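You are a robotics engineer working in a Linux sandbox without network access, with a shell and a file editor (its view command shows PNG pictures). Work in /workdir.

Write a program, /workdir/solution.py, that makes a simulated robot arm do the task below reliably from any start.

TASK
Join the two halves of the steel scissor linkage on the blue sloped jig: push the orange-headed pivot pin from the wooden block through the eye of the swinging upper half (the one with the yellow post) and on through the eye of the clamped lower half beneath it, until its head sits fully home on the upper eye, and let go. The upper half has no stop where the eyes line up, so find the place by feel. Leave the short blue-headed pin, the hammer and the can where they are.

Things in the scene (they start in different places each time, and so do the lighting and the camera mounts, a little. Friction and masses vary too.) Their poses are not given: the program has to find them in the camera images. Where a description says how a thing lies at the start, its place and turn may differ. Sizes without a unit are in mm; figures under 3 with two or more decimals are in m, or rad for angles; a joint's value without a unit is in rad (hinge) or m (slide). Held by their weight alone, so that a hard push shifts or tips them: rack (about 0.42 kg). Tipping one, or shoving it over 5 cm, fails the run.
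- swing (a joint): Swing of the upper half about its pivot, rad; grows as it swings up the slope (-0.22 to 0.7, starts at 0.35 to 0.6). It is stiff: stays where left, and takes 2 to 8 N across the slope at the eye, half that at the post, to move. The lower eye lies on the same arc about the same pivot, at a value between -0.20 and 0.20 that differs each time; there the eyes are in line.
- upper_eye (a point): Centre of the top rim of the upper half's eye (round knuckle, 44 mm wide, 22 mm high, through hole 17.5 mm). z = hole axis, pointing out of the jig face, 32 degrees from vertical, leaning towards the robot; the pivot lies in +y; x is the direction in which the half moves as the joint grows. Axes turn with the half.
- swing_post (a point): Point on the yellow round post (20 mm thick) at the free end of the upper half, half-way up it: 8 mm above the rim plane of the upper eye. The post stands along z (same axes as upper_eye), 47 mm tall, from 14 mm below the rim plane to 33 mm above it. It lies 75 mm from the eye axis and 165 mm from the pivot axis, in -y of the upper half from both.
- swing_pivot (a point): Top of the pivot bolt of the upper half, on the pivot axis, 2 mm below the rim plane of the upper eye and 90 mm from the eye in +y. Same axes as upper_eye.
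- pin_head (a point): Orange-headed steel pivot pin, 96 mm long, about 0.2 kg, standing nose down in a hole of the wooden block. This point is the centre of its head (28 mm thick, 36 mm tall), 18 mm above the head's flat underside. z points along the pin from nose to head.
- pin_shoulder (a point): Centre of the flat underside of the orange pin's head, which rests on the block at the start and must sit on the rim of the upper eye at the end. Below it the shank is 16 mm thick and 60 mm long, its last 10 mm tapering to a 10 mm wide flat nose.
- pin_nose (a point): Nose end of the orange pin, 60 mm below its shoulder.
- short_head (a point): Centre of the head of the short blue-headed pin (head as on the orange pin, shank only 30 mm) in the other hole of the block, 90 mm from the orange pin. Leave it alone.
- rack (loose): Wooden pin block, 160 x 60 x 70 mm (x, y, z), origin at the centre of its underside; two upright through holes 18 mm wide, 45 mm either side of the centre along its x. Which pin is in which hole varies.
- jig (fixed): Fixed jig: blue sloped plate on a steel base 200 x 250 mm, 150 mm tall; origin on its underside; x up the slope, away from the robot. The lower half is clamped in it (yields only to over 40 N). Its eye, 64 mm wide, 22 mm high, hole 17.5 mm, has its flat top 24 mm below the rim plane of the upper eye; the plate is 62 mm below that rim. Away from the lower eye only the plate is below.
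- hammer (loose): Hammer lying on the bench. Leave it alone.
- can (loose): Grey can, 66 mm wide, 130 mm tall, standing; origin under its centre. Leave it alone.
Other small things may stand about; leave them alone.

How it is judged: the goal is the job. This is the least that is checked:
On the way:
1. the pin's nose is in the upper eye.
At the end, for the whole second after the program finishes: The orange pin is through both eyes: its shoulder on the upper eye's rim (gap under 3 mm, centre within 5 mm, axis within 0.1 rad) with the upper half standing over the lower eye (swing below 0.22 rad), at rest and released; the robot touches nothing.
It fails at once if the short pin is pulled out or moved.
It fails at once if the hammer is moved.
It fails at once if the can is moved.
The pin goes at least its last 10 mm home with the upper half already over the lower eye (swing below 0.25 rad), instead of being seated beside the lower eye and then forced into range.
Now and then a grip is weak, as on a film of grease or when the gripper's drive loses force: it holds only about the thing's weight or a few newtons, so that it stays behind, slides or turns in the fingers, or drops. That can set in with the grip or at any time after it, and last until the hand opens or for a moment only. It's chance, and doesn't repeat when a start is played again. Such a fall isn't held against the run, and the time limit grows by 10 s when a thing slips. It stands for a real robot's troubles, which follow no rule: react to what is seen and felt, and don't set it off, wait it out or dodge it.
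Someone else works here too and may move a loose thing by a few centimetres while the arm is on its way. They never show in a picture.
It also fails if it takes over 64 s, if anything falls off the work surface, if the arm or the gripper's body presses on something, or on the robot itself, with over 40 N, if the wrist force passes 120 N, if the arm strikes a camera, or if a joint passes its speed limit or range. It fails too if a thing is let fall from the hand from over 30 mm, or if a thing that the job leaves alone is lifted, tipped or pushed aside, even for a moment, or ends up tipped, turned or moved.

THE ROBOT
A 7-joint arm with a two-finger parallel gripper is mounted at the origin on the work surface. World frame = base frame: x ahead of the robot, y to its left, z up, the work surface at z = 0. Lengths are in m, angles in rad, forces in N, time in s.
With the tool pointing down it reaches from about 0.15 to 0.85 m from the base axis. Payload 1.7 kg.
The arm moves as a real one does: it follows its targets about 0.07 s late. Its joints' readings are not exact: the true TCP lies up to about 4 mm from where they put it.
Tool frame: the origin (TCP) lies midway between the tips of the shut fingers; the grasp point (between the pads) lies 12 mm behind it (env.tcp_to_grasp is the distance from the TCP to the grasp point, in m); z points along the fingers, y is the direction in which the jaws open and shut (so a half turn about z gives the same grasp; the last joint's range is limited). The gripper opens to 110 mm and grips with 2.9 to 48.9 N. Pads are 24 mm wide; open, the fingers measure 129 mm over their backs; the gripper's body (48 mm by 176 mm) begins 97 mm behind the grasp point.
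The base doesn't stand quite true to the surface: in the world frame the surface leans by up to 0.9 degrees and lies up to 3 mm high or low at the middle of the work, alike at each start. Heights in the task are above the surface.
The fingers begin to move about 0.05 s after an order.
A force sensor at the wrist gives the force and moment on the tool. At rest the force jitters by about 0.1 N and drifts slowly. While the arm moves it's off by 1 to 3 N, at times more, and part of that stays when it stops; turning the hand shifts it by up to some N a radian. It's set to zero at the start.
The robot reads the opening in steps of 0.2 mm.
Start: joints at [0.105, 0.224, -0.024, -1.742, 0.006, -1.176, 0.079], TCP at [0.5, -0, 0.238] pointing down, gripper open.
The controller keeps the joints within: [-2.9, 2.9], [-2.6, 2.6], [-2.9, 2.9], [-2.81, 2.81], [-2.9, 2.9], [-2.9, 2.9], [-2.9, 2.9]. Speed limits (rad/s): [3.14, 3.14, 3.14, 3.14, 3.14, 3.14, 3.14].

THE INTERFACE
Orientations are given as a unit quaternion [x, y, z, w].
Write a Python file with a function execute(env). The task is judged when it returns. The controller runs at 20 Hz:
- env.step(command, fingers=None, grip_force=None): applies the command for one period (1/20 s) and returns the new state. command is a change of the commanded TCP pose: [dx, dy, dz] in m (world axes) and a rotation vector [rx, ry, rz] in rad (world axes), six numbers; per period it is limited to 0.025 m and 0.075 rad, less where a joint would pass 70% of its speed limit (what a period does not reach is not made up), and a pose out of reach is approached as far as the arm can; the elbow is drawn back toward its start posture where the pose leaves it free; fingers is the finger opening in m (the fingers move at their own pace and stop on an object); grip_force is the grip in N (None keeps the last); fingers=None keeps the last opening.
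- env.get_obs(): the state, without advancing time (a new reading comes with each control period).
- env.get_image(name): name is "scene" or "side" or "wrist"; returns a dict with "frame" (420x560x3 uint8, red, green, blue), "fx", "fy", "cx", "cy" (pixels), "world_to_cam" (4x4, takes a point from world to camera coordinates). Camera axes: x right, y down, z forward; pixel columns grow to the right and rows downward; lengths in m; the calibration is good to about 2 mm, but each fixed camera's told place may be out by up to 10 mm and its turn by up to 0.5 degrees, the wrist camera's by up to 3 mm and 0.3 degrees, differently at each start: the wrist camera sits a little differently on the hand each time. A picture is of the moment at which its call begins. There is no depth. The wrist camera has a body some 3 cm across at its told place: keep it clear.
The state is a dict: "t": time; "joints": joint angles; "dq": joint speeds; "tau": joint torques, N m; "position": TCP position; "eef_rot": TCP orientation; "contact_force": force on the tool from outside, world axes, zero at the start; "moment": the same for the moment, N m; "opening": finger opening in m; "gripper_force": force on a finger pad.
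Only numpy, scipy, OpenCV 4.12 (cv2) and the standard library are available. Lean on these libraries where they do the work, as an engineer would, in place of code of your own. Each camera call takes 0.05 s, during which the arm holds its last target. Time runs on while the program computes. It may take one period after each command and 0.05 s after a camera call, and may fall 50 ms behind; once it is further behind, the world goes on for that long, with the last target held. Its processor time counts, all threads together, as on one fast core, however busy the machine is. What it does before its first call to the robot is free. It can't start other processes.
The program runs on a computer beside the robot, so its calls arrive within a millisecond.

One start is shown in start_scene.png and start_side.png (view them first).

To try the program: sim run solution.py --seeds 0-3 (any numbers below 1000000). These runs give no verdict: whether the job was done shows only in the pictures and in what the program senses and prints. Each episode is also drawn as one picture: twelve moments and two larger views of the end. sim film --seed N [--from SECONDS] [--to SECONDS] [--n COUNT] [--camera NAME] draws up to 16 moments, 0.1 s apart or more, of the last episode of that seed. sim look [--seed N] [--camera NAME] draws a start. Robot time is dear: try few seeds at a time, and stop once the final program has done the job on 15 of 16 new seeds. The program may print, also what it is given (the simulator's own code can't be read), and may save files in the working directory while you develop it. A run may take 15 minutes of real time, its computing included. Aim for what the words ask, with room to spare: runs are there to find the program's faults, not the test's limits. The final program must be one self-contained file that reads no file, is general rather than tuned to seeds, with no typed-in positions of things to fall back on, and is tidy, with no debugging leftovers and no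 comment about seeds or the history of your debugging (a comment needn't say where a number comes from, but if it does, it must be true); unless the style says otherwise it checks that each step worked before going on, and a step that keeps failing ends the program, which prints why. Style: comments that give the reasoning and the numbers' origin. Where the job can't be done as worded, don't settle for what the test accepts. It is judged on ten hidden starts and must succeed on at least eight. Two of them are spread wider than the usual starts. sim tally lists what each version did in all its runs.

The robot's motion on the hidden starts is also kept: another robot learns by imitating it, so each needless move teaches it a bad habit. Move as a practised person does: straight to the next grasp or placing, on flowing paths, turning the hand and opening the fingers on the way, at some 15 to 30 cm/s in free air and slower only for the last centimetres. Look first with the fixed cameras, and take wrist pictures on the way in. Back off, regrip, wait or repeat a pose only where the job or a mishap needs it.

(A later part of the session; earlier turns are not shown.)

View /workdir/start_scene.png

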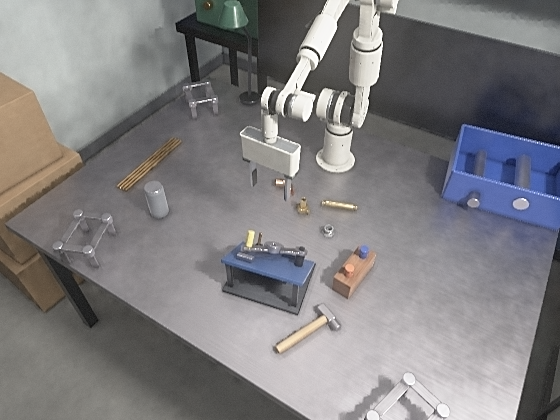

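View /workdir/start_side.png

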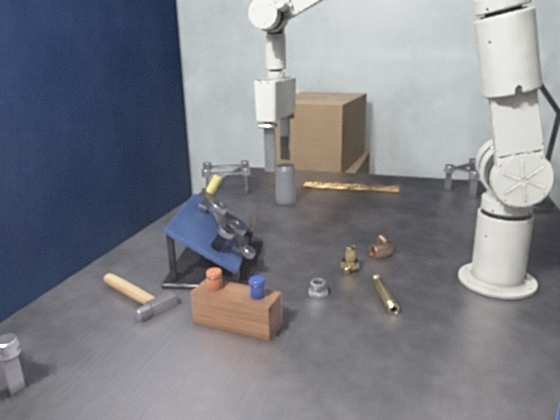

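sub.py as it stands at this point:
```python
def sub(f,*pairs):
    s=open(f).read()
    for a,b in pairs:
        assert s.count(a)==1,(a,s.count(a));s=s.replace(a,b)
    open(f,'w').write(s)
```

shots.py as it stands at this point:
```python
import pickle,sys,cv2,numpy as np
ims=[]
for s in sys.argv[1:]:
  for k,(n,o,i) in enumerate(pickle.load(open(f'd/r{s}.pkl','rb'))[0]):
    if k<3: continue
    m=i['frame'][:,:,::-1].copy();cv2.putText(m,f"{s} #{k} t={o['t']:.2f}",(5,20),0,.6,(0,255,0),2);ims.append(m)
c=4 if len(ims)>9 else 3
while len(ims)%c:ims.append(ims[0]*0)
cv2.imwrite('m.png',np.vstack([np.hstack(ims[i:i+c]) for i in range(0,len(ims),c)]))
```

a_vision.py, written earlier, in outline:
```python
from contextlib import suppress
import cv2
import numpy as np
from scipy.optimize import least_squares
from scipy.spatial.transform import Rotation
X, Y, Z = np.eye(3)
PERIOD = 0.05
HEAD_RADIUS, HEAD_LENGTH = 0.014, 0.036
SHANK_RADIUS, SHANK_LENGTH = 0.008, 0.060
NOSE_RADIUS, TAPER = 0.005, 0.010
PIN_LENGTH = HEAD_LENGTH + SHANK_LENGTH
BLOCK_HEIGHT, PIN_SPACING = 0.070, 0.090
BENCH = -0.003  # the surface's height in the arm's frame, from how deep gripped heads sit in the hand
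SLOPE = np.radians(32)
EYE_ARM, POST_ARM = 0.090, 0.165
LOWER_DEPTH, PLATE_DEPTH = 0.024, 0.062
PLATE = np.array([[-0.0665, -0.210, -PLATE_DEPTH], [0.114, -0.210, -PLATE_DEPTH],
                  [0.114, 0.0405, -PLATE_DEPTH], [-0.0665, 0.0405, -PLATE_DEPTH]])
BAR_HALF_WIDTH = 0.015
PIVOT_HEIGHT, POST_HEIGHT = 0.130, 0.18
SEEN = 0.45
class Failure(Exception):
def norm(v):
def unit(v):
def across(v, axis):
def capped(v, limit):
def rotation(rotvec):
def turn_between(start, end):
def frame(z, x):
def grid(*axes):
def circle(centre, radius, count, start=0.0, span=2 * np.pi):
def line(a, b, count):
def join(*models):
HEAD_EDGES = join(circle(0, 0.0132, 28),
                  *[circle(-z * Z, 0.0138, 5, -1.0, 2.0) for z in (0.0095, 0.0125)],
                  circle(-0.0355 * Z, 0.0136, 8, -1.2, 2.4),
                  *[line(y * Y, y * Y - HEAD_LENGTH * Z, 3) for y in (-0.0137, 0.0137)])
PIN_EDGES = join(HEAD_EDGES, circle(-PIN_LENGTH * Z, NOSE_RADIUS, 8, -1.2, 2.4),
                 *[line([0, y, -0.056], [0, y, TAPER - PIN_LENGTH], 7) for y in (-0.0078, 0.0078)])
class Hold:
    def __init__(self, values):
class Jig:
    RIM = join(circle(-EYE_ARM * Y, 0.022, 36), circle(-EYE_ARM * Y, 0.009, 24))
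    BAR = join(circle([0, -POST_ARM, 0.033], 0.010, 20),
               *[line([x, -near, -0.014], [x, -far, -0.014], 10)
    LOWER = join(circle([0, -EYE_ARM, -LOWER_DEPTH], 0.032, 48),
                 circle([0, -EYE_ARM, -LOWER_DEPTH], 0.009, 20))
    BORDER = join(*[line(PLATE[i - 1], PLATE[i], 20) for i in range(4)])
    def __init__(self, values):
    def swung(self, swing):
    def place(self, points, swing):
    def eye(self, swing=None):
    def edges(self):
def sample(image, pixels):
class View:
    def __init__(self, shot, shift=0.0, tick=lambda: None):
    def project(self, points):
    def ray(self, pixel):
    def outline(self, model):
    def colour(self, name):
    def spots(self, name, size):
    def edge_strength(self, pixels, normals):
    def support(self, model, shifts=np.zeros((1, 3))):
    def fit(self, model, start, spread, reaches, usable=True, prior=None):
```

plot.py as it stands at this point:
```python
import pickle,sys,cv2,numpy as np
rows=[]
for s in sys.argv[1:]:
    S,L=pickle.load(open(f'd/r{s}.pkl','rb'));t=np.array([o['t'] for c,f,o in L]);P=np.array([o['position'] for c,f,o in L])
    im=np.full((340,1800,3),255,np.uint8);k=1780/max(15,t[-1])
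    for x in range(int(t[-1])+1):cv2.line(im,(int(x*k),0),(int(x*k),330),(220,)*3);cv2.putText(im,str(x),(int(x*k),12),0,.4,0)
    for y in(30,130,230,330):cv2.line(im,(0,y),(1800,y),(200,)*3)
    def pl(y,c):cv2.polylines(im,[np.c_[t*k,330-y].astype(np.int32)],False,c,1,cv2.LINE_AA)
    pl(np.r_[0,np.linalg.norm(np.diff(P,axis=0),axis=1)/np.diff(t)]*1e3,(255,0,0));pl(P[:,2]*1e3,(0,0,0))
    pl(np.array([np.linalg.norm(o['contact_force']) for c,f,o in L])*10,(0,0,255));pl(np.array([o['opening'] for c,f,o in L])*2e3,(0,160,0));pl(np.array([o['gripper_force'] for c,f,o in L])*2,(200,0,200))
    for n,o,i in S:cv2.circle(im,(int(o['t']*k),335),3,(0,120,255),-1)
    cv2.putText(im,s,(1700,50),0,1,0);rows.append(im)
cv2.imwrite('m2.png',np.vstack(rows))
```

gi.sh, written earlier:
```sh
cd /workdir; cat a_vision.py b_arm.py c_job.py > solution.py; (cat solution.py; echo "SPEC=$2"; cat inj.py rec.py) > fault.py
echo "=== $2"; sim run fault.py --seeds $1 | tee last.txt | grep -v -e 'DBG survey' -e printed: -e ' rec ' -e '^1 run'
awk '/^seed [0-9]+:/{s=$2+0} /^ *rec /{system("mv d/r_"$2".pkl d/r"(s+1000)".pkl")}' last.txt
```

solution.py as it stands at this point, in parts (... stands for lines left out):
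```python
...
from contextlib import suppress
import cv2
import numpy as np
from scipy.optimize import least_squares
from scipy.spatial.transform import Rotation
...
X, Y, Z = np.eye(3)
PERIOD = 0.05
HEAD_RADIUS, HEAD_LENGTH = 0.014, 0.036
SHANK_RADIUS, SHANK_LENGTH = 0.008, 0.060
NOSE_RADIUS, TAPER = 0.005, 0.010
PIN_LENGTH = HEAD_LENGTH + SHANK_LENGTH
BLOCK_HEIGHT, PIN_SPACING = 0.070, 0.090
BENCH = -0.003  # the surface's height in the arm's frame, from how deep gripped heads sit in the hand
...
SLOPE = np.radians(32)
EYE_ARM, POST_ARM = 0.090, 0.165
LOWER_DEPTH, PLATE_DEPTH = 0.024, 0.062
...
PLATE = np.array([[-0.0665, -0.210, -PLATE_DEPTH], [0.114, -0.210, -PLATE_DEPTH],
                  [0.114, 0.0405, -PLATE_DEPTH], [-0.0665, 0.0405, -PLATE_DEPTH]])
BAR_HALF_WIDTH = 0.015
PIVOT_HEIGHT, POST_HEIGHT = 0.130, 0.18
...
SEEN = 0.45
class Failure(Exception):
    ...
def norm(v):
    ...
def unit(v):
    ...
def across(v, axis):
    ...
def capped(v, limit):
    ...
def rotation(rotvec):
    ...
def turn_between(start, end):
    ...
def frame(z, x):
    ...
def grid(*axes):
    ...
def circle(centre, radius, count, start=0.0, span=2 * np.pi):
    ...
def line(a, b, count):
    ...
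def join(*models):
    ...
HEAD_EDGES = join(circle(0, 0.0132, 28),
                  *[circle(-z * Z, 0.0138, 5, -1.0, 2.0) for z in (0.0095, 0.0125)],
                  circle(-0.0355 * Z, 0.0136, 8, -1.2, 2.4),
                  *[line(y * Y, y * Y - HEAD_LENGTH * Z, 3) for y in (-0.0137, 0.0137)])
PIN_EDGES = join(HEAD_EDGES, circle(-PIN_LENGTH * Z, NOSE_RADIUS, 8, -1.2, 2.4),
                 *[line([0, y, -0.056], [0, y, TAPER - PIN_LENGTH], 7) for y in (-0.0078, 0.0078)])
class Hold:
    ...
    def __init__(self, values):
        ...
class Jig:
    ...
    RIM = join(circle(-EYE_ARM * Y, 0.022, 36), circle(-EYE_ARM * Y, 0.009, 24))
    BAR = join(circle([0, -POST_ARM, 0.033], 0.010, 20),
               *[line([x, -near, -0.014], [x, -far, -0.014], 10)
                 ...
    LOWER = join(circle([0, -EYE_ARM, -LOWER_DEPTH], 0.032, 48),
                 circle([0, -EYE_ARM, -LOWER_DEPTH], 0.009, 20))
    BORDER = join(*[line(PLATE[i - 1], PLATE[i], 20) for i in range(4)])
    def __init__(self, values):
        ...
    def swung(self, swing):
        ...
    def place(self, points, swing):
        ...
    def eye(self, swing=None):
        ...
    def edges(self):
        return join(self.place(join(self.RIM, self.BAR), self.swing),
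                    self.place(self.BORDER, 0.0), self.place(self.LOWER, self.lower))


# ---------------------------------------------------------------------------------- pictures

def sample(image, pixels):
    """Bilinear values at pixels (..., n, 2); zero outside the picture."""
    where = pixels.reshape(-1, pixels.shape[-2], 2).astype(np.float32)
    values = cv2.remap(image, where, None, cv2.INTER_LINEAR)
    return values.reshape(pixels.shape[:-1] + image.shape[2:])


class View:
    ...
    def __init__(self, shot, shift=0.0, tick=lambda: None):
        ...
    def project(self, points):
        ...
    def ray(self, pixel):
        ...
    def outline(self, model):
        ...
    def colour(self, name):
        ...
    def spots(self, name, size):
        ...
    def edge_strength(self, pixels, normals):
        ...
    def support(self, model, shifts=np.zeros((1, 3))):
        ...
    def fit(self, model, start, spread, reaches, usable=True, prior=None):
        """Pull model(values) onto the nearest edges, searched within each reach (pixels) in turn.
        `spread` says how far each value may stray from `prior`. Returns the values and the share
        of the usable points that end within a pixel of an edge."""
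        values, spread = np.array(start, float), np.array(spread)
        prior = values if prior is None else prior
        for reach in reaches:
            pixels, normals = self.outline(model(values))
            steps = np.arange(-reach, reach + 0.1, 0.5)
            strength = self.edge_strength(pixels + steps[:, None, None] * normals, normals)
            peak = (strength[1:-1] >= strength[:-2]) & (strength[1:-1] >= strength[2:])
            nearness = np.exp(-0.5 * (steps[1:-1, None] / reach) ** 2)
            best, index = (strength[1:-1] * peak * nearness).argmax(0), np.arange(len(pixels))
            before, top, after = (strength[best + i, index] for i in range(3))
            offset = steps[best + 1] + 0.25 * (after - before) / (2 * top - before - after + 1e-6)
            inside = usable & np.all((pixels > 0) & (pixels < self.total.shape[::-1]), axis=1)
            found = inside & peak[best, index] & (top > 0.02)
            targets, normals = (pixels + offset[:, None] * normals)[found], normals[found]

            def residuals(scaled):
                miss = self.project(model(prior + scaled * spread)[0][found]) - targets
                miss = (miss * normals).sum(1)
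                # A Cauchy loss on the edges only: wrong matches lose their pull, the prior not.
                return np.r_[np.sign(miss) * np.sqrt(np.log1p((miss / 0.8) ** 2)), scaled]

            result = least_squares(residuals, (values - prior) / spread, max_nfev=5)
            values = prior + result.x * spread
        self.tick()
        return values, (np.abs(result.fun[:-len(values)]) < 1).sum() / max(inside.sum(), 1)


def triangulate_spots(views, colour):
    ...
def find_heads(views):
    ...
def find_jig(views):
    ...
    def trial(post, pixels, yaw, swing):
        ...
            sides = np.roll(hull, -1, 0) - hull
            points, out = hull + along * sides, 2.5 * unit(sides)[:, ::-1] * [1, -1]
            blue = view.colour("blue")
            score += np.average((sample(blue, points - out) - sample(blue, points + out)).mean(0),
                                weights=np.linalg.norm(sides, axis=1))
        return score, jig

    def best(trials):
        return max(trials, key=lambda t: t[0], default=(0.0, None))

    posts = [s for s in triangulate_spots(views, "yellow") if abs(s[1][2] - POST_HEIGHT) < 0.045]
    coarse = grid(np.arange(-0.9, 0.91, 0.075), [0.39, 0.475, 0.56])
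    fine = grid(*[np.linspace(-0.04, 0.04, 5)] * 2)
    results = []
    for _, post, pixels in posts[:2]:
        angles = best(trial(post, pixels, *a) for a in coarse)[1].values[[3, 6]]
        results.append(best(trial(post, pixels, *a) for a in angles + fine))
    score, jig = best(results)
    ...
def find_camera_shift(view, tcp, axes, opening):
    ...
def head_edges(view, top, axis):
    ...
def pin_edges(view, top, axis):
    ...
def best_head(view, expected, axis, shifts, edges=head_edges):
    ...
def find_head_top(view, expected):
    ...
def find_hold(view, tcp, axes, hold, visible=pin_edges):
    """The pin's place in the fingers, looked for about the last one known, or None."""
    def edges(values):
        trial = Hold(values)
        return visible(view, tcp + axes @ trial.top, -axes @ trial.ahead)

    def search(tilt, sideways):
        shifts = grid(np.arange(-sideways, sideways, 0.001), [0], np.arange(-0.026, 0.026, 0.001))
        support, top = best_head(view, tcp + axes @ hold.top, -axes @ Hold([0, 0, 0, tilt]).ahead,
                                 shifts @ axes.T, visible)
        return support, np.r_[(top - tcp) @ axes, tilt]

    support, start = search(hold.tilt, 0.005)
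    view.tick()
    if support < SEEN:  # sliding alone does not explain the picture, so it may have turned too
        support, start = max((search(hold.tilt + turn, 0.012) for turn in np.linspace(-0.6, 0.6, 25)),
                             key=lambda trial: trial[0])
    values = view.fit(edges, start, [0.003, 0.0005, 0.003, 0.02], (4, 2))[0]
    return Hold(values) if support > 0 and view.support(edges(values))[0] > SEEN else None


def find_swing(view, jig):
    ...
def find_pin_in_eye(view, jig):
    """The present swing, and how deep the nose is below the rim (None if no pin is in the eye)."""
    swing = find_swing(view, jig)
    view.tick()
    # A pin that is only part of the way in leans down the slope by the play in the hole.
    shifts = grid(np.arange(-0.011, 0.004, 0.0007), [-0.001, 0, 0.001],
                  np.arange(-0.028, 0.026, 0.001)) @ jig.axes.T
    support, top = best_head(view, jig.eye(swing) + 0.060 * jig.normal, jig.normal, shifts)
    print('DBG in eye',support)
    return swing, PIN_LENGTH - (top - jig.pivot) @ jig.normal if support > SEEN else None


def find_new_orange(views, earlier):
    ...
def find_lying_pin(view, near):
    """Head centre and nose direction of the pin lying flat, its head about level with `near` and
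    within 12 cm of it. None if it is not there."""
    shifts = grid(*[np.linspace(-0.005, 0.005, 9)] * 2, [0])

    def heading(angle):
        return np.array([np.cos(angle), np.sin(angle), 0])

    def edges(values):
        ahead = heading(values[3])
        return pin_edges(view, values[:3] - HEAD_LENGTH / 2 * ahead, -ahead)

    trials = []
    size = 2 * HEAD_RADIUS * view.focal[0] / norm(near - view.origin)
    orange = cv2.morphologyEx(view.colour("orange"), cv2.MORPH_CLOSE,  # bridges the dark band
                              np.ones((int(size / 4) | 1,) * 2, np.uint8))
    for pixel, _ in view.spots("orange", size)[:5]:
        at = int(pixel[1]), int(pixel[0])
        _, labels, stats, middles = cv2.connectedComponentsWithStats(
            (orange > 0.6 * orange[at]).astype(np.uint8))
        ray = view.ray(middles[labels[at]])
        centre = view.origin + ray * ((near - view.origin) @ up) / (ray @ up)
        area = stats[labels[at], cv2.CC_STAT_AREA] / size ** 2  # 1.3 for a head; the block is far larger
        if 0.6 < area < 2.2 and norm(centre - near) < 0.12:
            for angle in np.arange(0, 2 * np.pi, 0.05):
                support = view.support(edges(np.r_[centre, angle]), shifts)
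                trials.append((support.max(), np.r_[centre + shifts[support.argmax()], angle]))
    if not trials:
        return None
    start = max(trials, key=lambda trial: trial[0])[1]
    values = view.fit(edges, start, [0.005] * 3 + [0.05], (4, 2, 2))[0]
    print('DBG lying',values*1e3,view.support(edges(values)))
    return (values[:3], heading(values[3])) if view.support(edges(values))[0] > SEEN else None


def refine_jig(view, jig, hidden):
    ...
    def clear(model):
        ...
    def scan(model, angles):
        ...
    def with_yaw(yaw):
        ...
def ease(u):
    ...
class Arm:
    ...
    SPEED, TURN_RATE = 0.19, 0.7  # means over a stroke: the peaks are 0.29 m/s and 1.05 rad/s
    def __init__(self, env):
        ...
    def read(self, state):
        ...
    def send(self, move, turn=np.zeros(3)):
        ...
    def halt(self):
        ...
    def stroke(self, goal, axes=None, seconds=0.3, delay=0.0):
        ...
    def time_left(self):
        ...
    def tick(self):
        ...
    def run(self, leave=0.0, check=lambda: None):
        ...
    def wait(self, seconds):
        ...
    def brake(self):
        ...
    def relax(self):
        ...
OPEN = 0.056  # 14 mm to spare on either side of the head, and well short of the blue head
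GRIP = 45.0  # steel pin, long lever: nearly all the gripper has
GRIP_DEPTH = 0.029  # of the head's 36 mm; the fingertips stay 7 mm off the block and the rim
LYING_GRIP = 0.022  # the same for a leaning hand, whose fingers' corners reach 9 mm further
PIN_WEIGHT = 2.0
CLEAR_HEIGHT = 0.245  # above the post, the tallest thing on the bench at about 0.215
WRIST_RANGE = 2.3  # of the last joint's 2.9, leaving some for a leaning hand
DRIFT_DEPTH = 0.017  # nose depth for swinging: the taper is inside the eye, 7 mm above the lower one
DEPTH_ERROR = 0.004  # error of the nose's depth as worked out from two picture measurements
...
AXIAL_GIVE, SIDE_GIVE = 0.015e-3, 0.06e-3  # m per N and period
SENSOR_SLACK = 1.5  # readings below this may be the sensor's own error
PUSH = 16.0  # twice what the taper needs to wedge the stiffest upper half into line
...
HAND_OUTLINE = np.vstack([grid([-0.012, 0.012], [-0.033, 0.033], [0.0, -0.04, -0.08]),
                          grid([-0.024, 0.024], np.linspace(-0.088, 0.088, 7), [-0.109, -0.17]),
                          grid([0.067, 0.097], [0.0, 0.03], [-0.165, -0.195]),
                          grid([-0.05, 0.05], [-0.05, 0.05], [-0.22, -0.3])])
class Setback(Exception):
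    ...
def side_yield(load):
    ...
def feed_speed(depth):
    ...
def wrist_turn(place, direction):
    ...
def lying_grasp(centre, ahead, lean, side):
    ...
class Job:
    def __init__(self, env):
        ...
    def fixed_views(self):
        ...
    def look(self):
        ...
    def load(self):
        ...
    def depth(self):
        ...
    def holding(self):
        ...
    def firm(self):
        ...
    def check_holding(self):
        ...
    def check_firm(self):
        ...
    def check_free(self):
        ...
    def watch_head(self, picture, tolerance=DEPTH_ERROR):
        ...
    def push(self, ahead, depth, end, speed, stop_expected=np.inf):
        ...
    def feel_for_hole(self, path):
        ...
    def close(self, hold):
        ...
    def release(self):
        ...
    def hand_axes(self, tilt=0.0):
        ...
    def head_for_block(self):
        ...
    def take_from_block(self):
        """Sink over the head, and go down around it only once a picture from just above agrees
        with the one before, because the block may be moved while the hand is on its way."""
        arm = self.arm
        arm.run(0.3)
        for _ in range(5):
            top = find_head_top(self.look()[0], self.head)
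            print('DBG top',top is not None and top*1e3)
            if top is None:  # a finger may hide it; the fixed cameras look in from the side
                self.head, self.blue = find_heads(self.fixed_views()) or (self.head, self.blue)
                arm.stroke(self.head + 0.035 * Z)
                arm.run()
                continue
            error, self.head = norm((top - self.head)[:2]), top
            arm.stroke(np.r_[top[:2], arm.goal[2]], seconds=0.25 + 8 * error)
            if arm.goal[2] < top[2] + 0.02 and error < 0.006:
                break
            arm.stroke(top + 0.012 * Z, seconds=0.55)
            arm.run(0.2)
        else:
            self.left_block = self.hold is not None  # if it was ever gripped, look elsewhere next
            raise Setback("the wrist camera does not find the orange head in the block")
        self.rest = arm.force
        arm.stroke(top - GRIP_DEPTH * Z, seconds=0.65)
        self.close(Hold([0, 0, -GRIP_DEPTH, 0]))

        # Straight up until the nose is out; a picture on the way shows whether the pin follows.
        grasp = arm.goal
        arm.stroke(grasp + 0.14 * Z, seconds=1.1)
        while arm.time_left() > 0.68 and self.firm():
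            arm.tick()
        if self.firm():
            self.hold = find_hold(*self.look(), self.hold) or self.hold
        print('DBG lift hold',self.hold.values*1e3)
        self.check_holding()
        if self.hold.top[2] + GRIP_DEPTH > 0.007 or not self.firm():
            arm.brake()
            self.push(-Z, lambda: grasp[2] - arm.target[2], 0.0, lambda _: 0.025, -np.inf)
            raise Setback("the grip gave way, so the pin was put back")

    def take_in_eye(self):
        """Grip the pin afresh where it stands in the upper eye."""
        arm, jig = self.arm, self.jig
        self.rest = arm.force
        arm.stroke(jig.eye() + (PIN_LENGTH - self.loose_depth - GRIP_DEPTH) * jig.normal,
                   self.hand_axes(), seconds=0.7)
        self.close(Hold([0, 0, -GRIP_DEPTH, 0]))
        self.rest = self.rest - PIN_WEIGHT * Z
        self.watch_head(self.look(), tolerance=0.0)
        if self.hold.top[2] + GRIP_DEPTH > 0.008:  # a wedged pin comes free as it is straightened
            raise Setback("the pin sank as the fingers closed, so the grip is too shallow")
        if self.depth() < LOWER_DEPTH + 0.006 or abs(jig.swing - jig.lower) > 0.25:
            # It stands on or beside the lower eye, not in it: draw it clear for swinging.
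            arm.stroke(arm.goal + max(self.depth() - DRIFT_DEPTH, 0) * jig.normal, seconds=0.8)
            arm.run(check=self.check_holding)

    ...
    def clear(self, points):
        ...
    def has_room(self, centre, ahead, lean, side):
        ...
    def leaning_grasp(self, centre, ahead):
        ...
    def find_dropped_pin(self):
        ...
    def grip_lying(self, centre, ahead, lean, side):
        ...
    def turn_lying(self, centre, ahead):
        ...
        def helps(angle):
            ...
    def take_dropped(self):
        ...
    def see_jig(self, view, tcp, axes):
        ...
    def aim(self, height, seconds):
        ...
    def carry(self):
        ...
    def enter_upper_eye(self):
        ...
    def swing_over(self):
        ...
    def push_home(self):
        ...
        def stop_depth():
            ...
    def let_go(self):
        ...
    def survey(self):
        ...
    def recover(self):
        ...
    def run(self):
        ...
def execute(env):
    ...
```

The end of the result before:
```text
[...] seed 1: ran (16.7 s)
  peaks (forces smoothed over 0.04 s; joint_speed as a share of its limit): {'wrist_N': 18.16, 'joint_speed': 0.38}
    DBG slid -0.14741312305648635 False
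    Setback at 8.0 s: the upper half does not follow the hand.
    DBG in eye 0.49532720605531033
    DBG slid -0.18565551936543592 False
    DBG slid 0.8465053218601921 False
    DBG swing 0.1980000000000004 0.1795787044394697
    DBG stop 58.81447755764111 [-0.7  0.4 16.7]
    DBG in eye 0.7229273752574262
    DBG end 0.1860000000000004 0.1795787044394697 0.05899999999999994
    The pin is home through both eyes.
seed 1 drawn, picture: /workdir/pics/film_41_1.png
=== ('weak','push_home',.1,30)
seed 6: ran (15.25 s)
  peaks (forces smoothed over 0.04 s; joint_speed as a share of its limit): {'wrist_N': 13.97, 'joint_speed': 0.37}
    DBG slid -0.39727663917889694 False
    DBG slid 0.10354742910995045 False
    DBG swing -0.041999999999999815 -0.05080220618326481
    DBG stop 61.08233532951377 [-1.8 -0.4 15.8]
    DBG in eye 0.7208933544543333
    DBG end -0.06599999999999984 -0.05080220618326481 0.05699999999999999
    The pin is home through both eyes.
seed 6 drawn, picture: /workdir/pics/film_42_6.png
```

```bash
cd /workdir; python3 - <<'E'
from sub import sub
sub('a_vision.py',("ray * ((near - view.origin) @ up) / (ray @ up)","ray * (near[2] - view.origin[2]) / ray[2]"))
E
python3 -m pyflakes solution.py 2>&1 | head -3; python3 shots.py 1001; python3 - <<'E'
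from a_vision import *
import pickle
S=pickle.load(open('d/r1001.pkl','rb'))[0]
Q=lambda o:Rotation.from_quat(o['eef_rot']).as_matrix()
o=S[2][1];sh=find_camera_shift(View(S[2][2]),o['position'],Q(o),o['opening'])
jig=Jig(np.array([507.7, -60.3, 130.7, 264.3,  12.9,  11.1, 471.7, 177.8])/1e3)
v=View(S[9][2],Q(S[9][1])@sh);sw=find_swing(v,jig);print(sw,find_pin_in_eye(v,jig))
for lean in(0,.05,.1,.15,.2):
    s,t=best_head(v,jig.eye(sw)+.06*jig.normal,unit(jig.normal-lean*jig.axes[:,0]),grid(np.arange(-.02,.004,.0007),np.arange(-.004,.0041,.001),np.arange(-.028,.026,.001))@jig.axes.T);print(lean,s,(t-jig.eye(sw))@jig.axes)
E
```

View /workdir/m.png

```text
solution.py:471:62: undefined name 'up'
solution.py:471:75: undefined name 'up'
DBG in eye 0.4850085162769832
0.47400000000000064 (np.float64(0.47400000000000064), np.float64(0.022000000000000033))
0 0.5846936164042957 [-0.0151  0.004   0.067 ]
0.05 0.6200960269472333 [-1.37000000e-02 -1.92974842e-17  7.50000000e-02]
0.1 0.6831337017516848 [-0.0144  0.001   0.072 ]
0.15 0.7218853611785913 [-1.44000000e-02  1.20032335e-17  7.40000000e-02]
0.2 0.7292495425712596 [-1.51000000e-02 -1.29661415e-17  7.30000000e-02]
```

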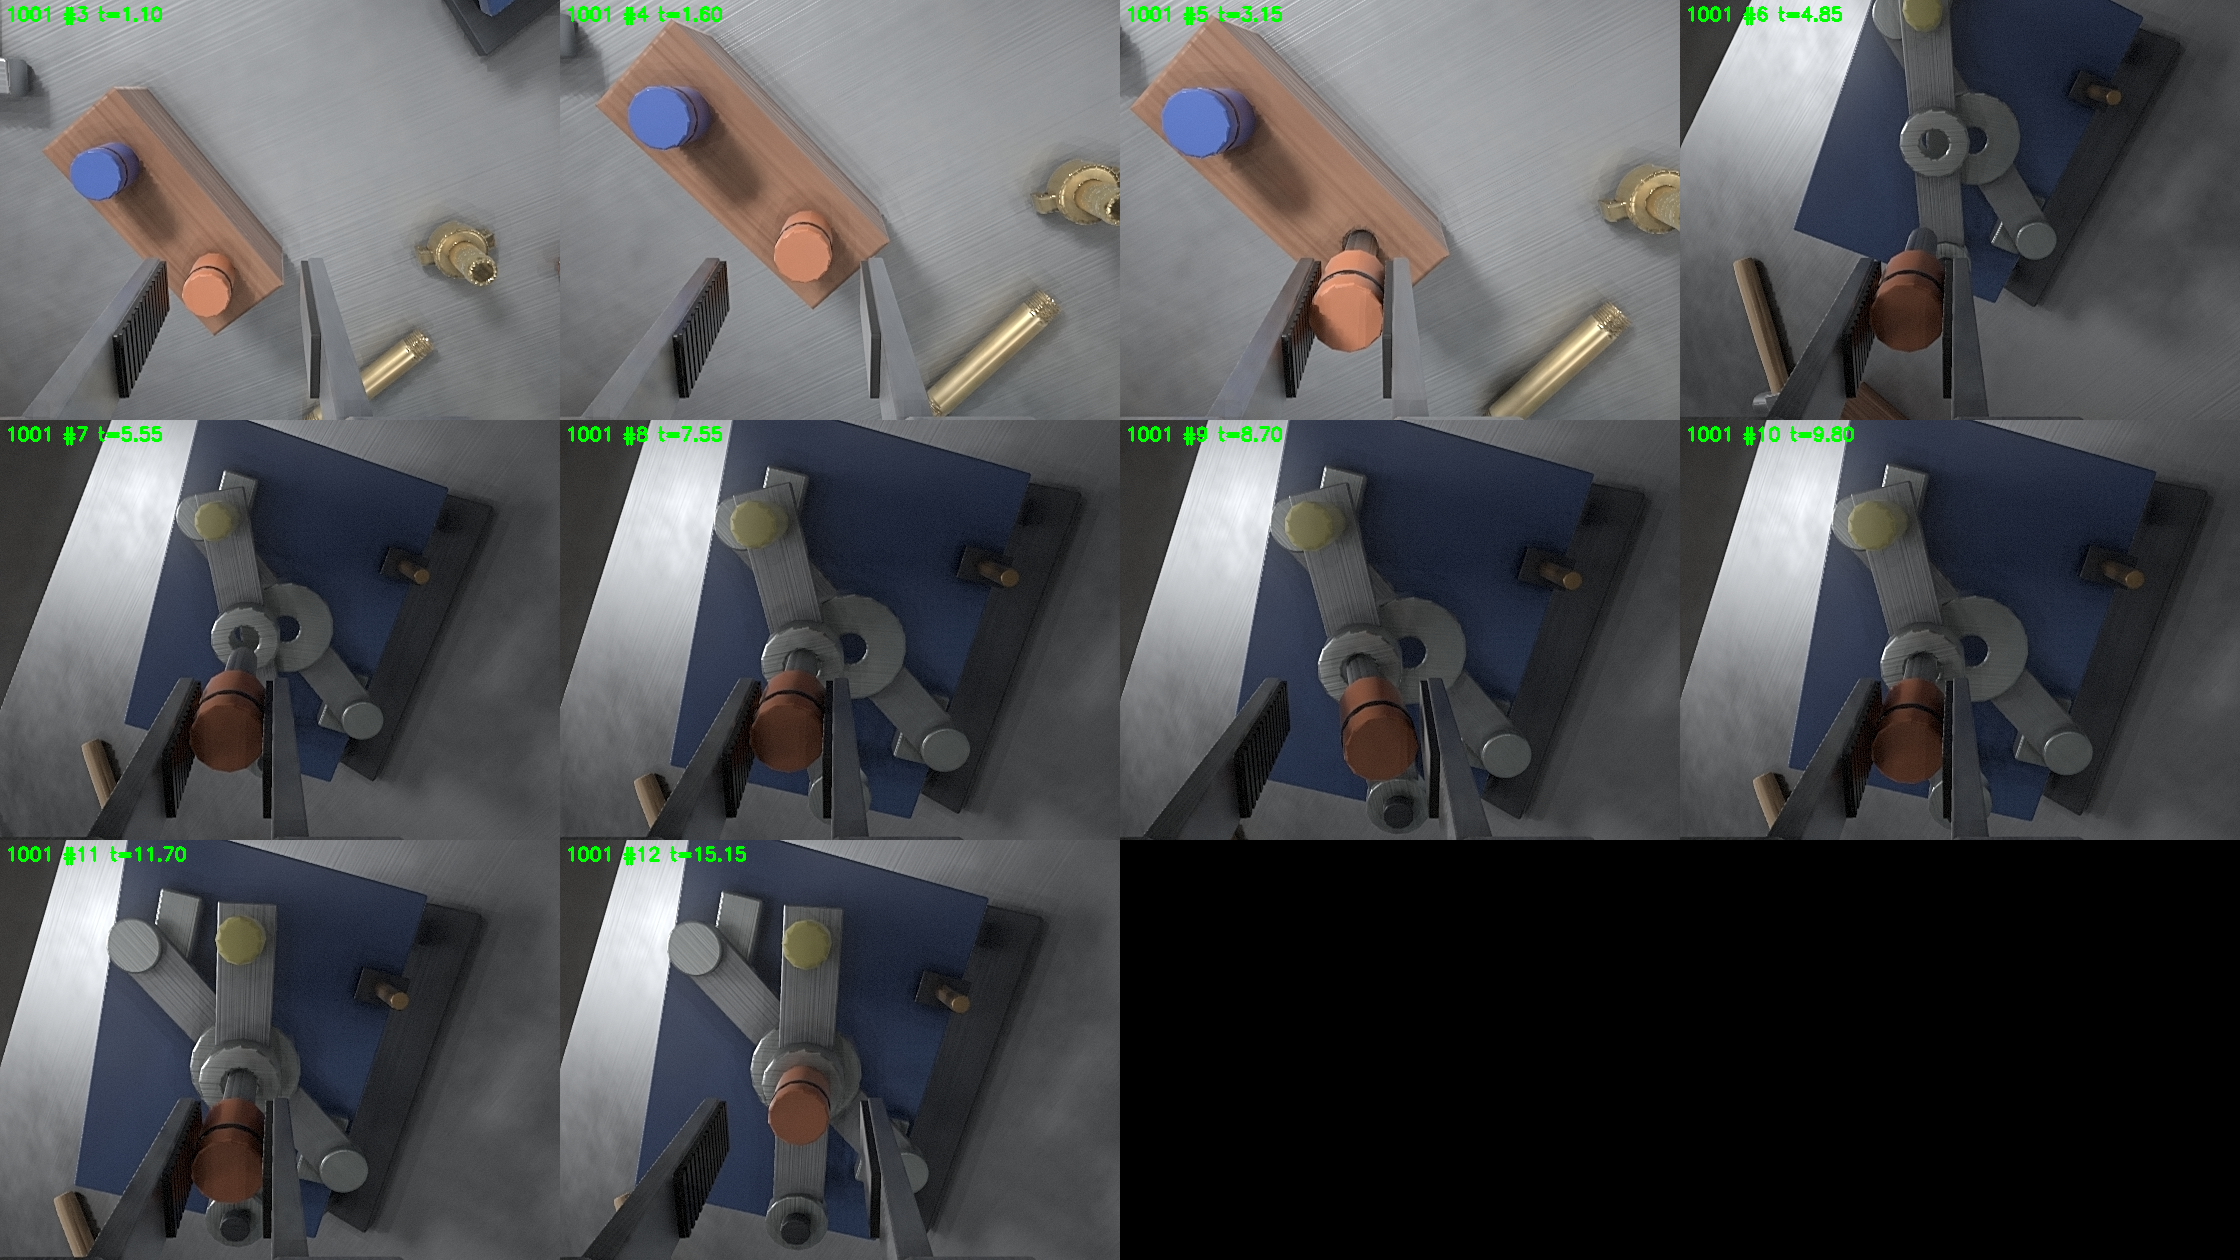

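```bash
cd /workdir; python3 - <<'E'
from sub import sub
sub('a_vision.py',("np.arange(-0.011, 0.004, 0.0007)","np.arange(-0.020, 0.004, 0.0008)"),
("leans down the slope by the play in the hole.","leans down the slope, by up to about 0.2 rad."),
('''    support, top = best_head(view, jig.eye(swing) + 0.060 * jig.normal, jig.normal, shifts)
''','''    middle = jig.eye(swing) + 0.060 * jig.normal
    support, top = best(best_head(view, middle, unit(jig.axes @ [-lean, 0, 1]), shifts)
                        for lean in (0.0, 0.16))
'''),
('''    def best(trials):
        return max(trials, key=lambda t: t[0], default=(0.0, None))

''',''),
('''def sample(image''','''def best(trials):
    """The (score, result) pair with the highest score."""
    return max(trials, key=lambda trial: trial[0], default=(0.0, None))


def sample(image'''),
('''max((search(hold.tilt + turn, 0.012) for turn in np.linspace(-0.6, 0.6, 25)),
                             key=lambda trial: trial[0])''','best(search(hold.tilt + a, 0.012) for a in np.linspace(-0.6, 0.6, 25))'),
('''    start = max(trials, key=lambda trial: trial[0])[1]
    values = view.fit(edges, start,''','    values = view.fit(edges, best(trials)[1],'),
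('''            best, index = (strength''','''            chosen, index = (strength'''),("strength[best + i","strength[chosen + i"),("steps[best + 1]","steps[chosen + 1]"),("peak[best, index]","peak[chosen, index]"))
sub('c_job.py',('''        self.rest = arm.force
        arm.stroke(jig.eye() + (PIN''','''        self.rest = arm.force
        arm.fingers = OPEN + 0.014  # room for a pin that leans
        arm.stroke(jig.eye() + (PIN'''))
sub('inj.py',("    st={'t'","""    if kind=='moved':
        f=job.head_for_block
        def g():
            job.head_for_block=f;job.head=job.head+np.array(arg);f()
        job.head_for_block=g;return
    st={'t'"""))
E
sh gi.sh 0 "('drop','carry',.25,.3)"; python3 -m pyflakes solution.py;  sh gi.sh 12 "('moved','',0,.005,-.04,0)"; sh gi.sh 13 "('moved','',0,.04,.02,0)"; python3 plot.py 1000 1012 1013
```

View /workdir/m2.png

```text
=== ('drop','carry',.25,.3)
seed 0: ran (8.9 s)
  peaks (forces smoothed over 0.04 s; joint_speed as a share of its limit): {'wrist_N': 4.35, 'joint_speed': 0.32}
    Setback at 4.7 s: the pin slipped out of the fingers.
    DBG lying [556.7 178.9  12.2 815. ] [0.6]
    DBG lying [556.5 178.9  11.3 811.9] [0.6]
    Stopped: there is no room for the hand at the dropped pin.
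seed 0 drawn, picture: /workdir/pics/film_43_0.png
=== ('moved','',0,.005,-.04,0)
seed 12: ran (14.1 s)
  peaks (forces smoothed over 0.04 s; joint_speed as a share of its limit): {'wrist_N': 13.89, 'joint_speed': 0.36}
    DBG slid -2.1362458904649495 False
    DBG slid -1.0669301053061393 False
    DBG swing 0.15000000000000036 0.1397160593784728
    DBG stop 60.77775501046444 [-2.3  0.7 15.3]
    DBG in eye 0.697863863377067
    DBG end 0.14400000000000035 0.1397160593784728 0.062000000000000006
    The pin is home through both eyes.
seed 12 drawn, picture: /workdir/pics/film_44_12.png
=== ('moved','',0,.04,.02,0)
seed 13: ran (16.4 s)
  peaks (forces smoothed over 0.04 s; joint_speed as a share of its limit): {'wrist_N': 19.55, 'joint_speed': 0.3}
    DBG slid -1.896132245609914 False
    DBG slid -1.2061110950988239 False
    DBG swing 0.012000000000000233 0.006405326132096226
    DBG stop 62.70762976592627 [-1.6  0.2 21.3]
    DBG in eye 0.6965630304472433
    DBG end -0.011999999999999789 0.006405326132096226 0.056000000000000015
    The pin is home through both eyes.
seed 13 drawn, picture: /workdir/pics/film_45_13.png
```

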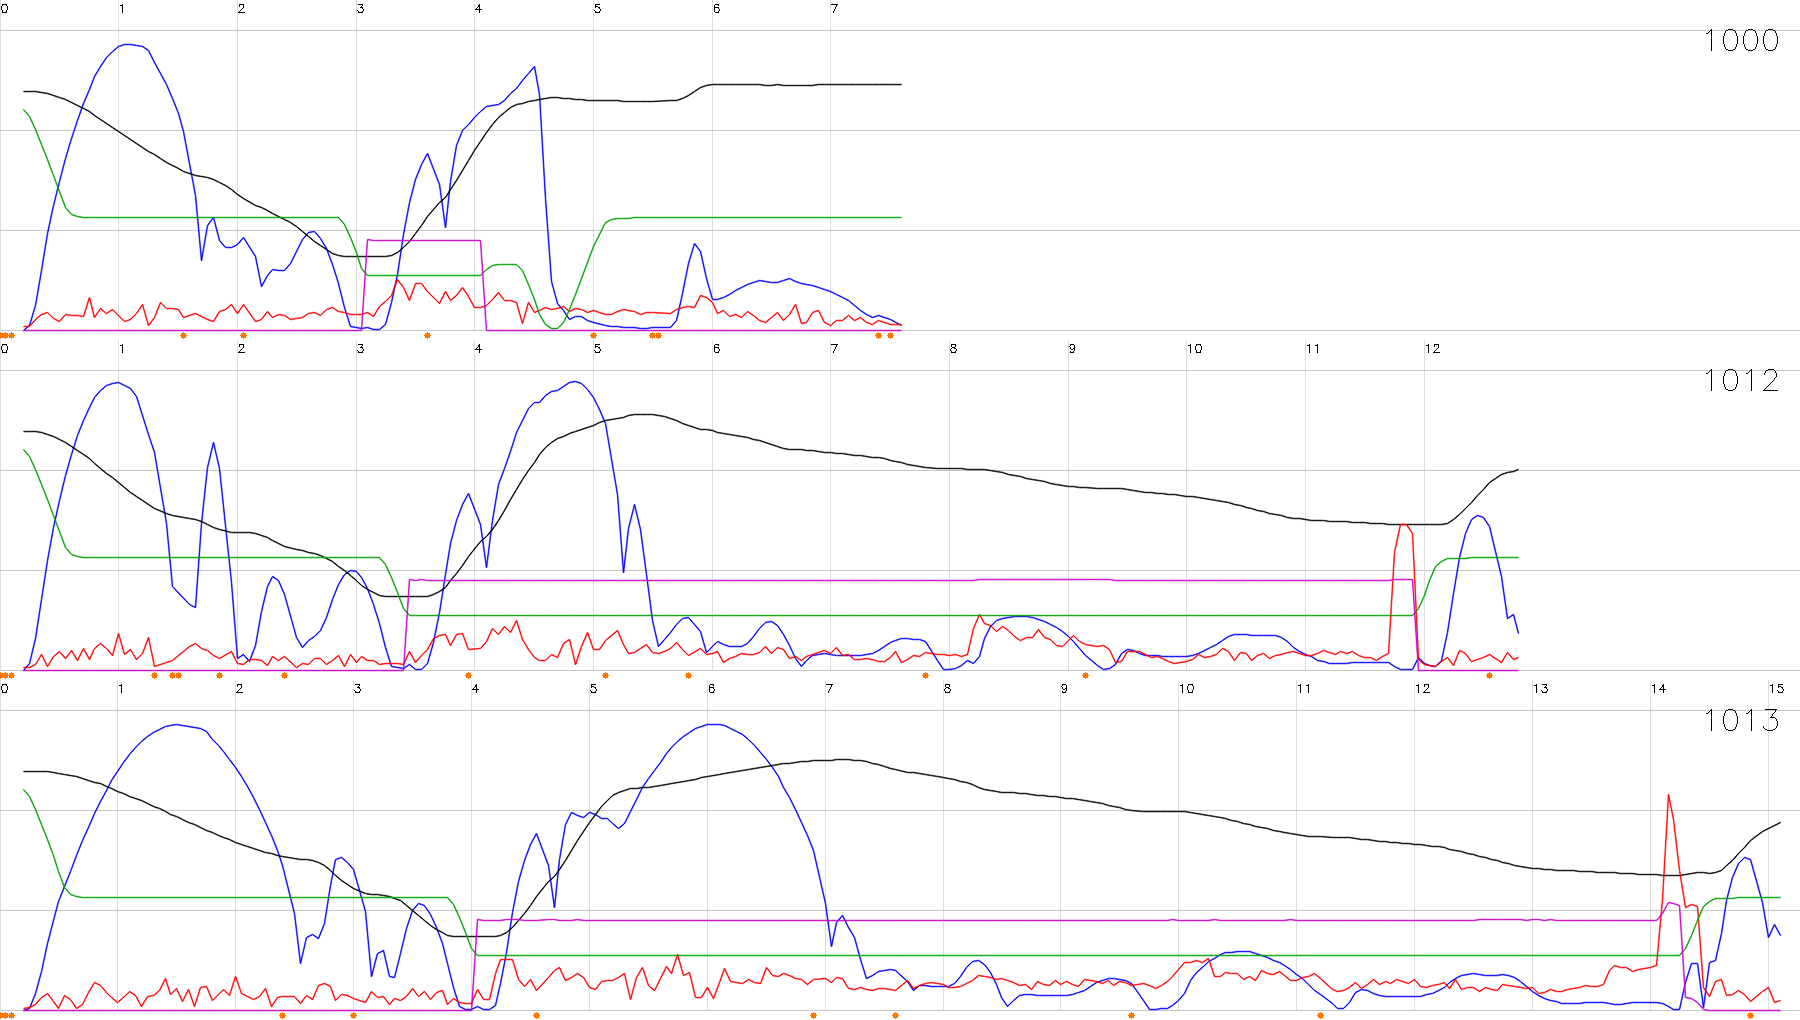

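```bash
cd /workdir; grep -E 'survey|top|hold' last.txt; python3 - <<'E'
from solution import *
J=Job.__new__(Job);J.jig=Jig(np.array([498.8,48,130,-55,0,0,540,0])/1e3);J.head=np.array([.628,.274,.103]);J.blue=np.array([.5236,.2837,.103])
c=np.array([.5565,.1789,.0113]);a=np.array([np.cos(.812),np.sin(.812),0]);m=c+.03*a
for an in np.arange(-3,3.01,.2):
    d=rotation(an*Z)@a;n=m-.03*d;print(round(an,1),J.clear(m+np.outer([-.5,0,.5],.096*d)),J.has_room(n,d,0,1),J.leaning_grasp(n,d))
E
```

```text
    DBG survey [495.9 472.6 103. ] [ 516.9   51.3  130.  -130.     0.     0.   540.     0. ] [ 0.5 -2.   2.3]
    DBG top [449.8 455.4 103.2]
    DBG top [450.3 455.6 103.3]
    DBG lift hold [ -0.1  -0.1 -30.1  -6. ]
    DBG hold [  0.4  -0.2 -30.8  -9. ] [-0.5 -0.2 65.2] False
    DBG hold [  0.1  -0.  -30.4  -7.2] [-0.6 -0.  65.6] False
    DBG stop 62.70762976592627 [-1.6  0.2 21.3]
-3.0 False False None
-2.8 False False None
-2.6 False False None
-2.4 False False None
-2.2 False False None
-2.0 False False None
-1.8 False False None
-1.6 True False None
-1.4 True False None
-1.2 True False None
-1.0 True False None
-0.8 True True (np.float64(0.6108652381980153), 1)
-0.6 True True None
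-0.4 True True None
-0.2 True True None
0.0 False True None
0.2 False True None
0.4 False True None
0.6 False True None
0.8 False True None
1.0 False True None
1.2 False True None
1.4 True True None
1.6 True True None
1.8 True True None
2.0 True True None
2.2 True True (np.float64(0.7853981633974483), -1)
2.4 True False None
2.6 True False None
2.8 True False None
3.0 True False None
```

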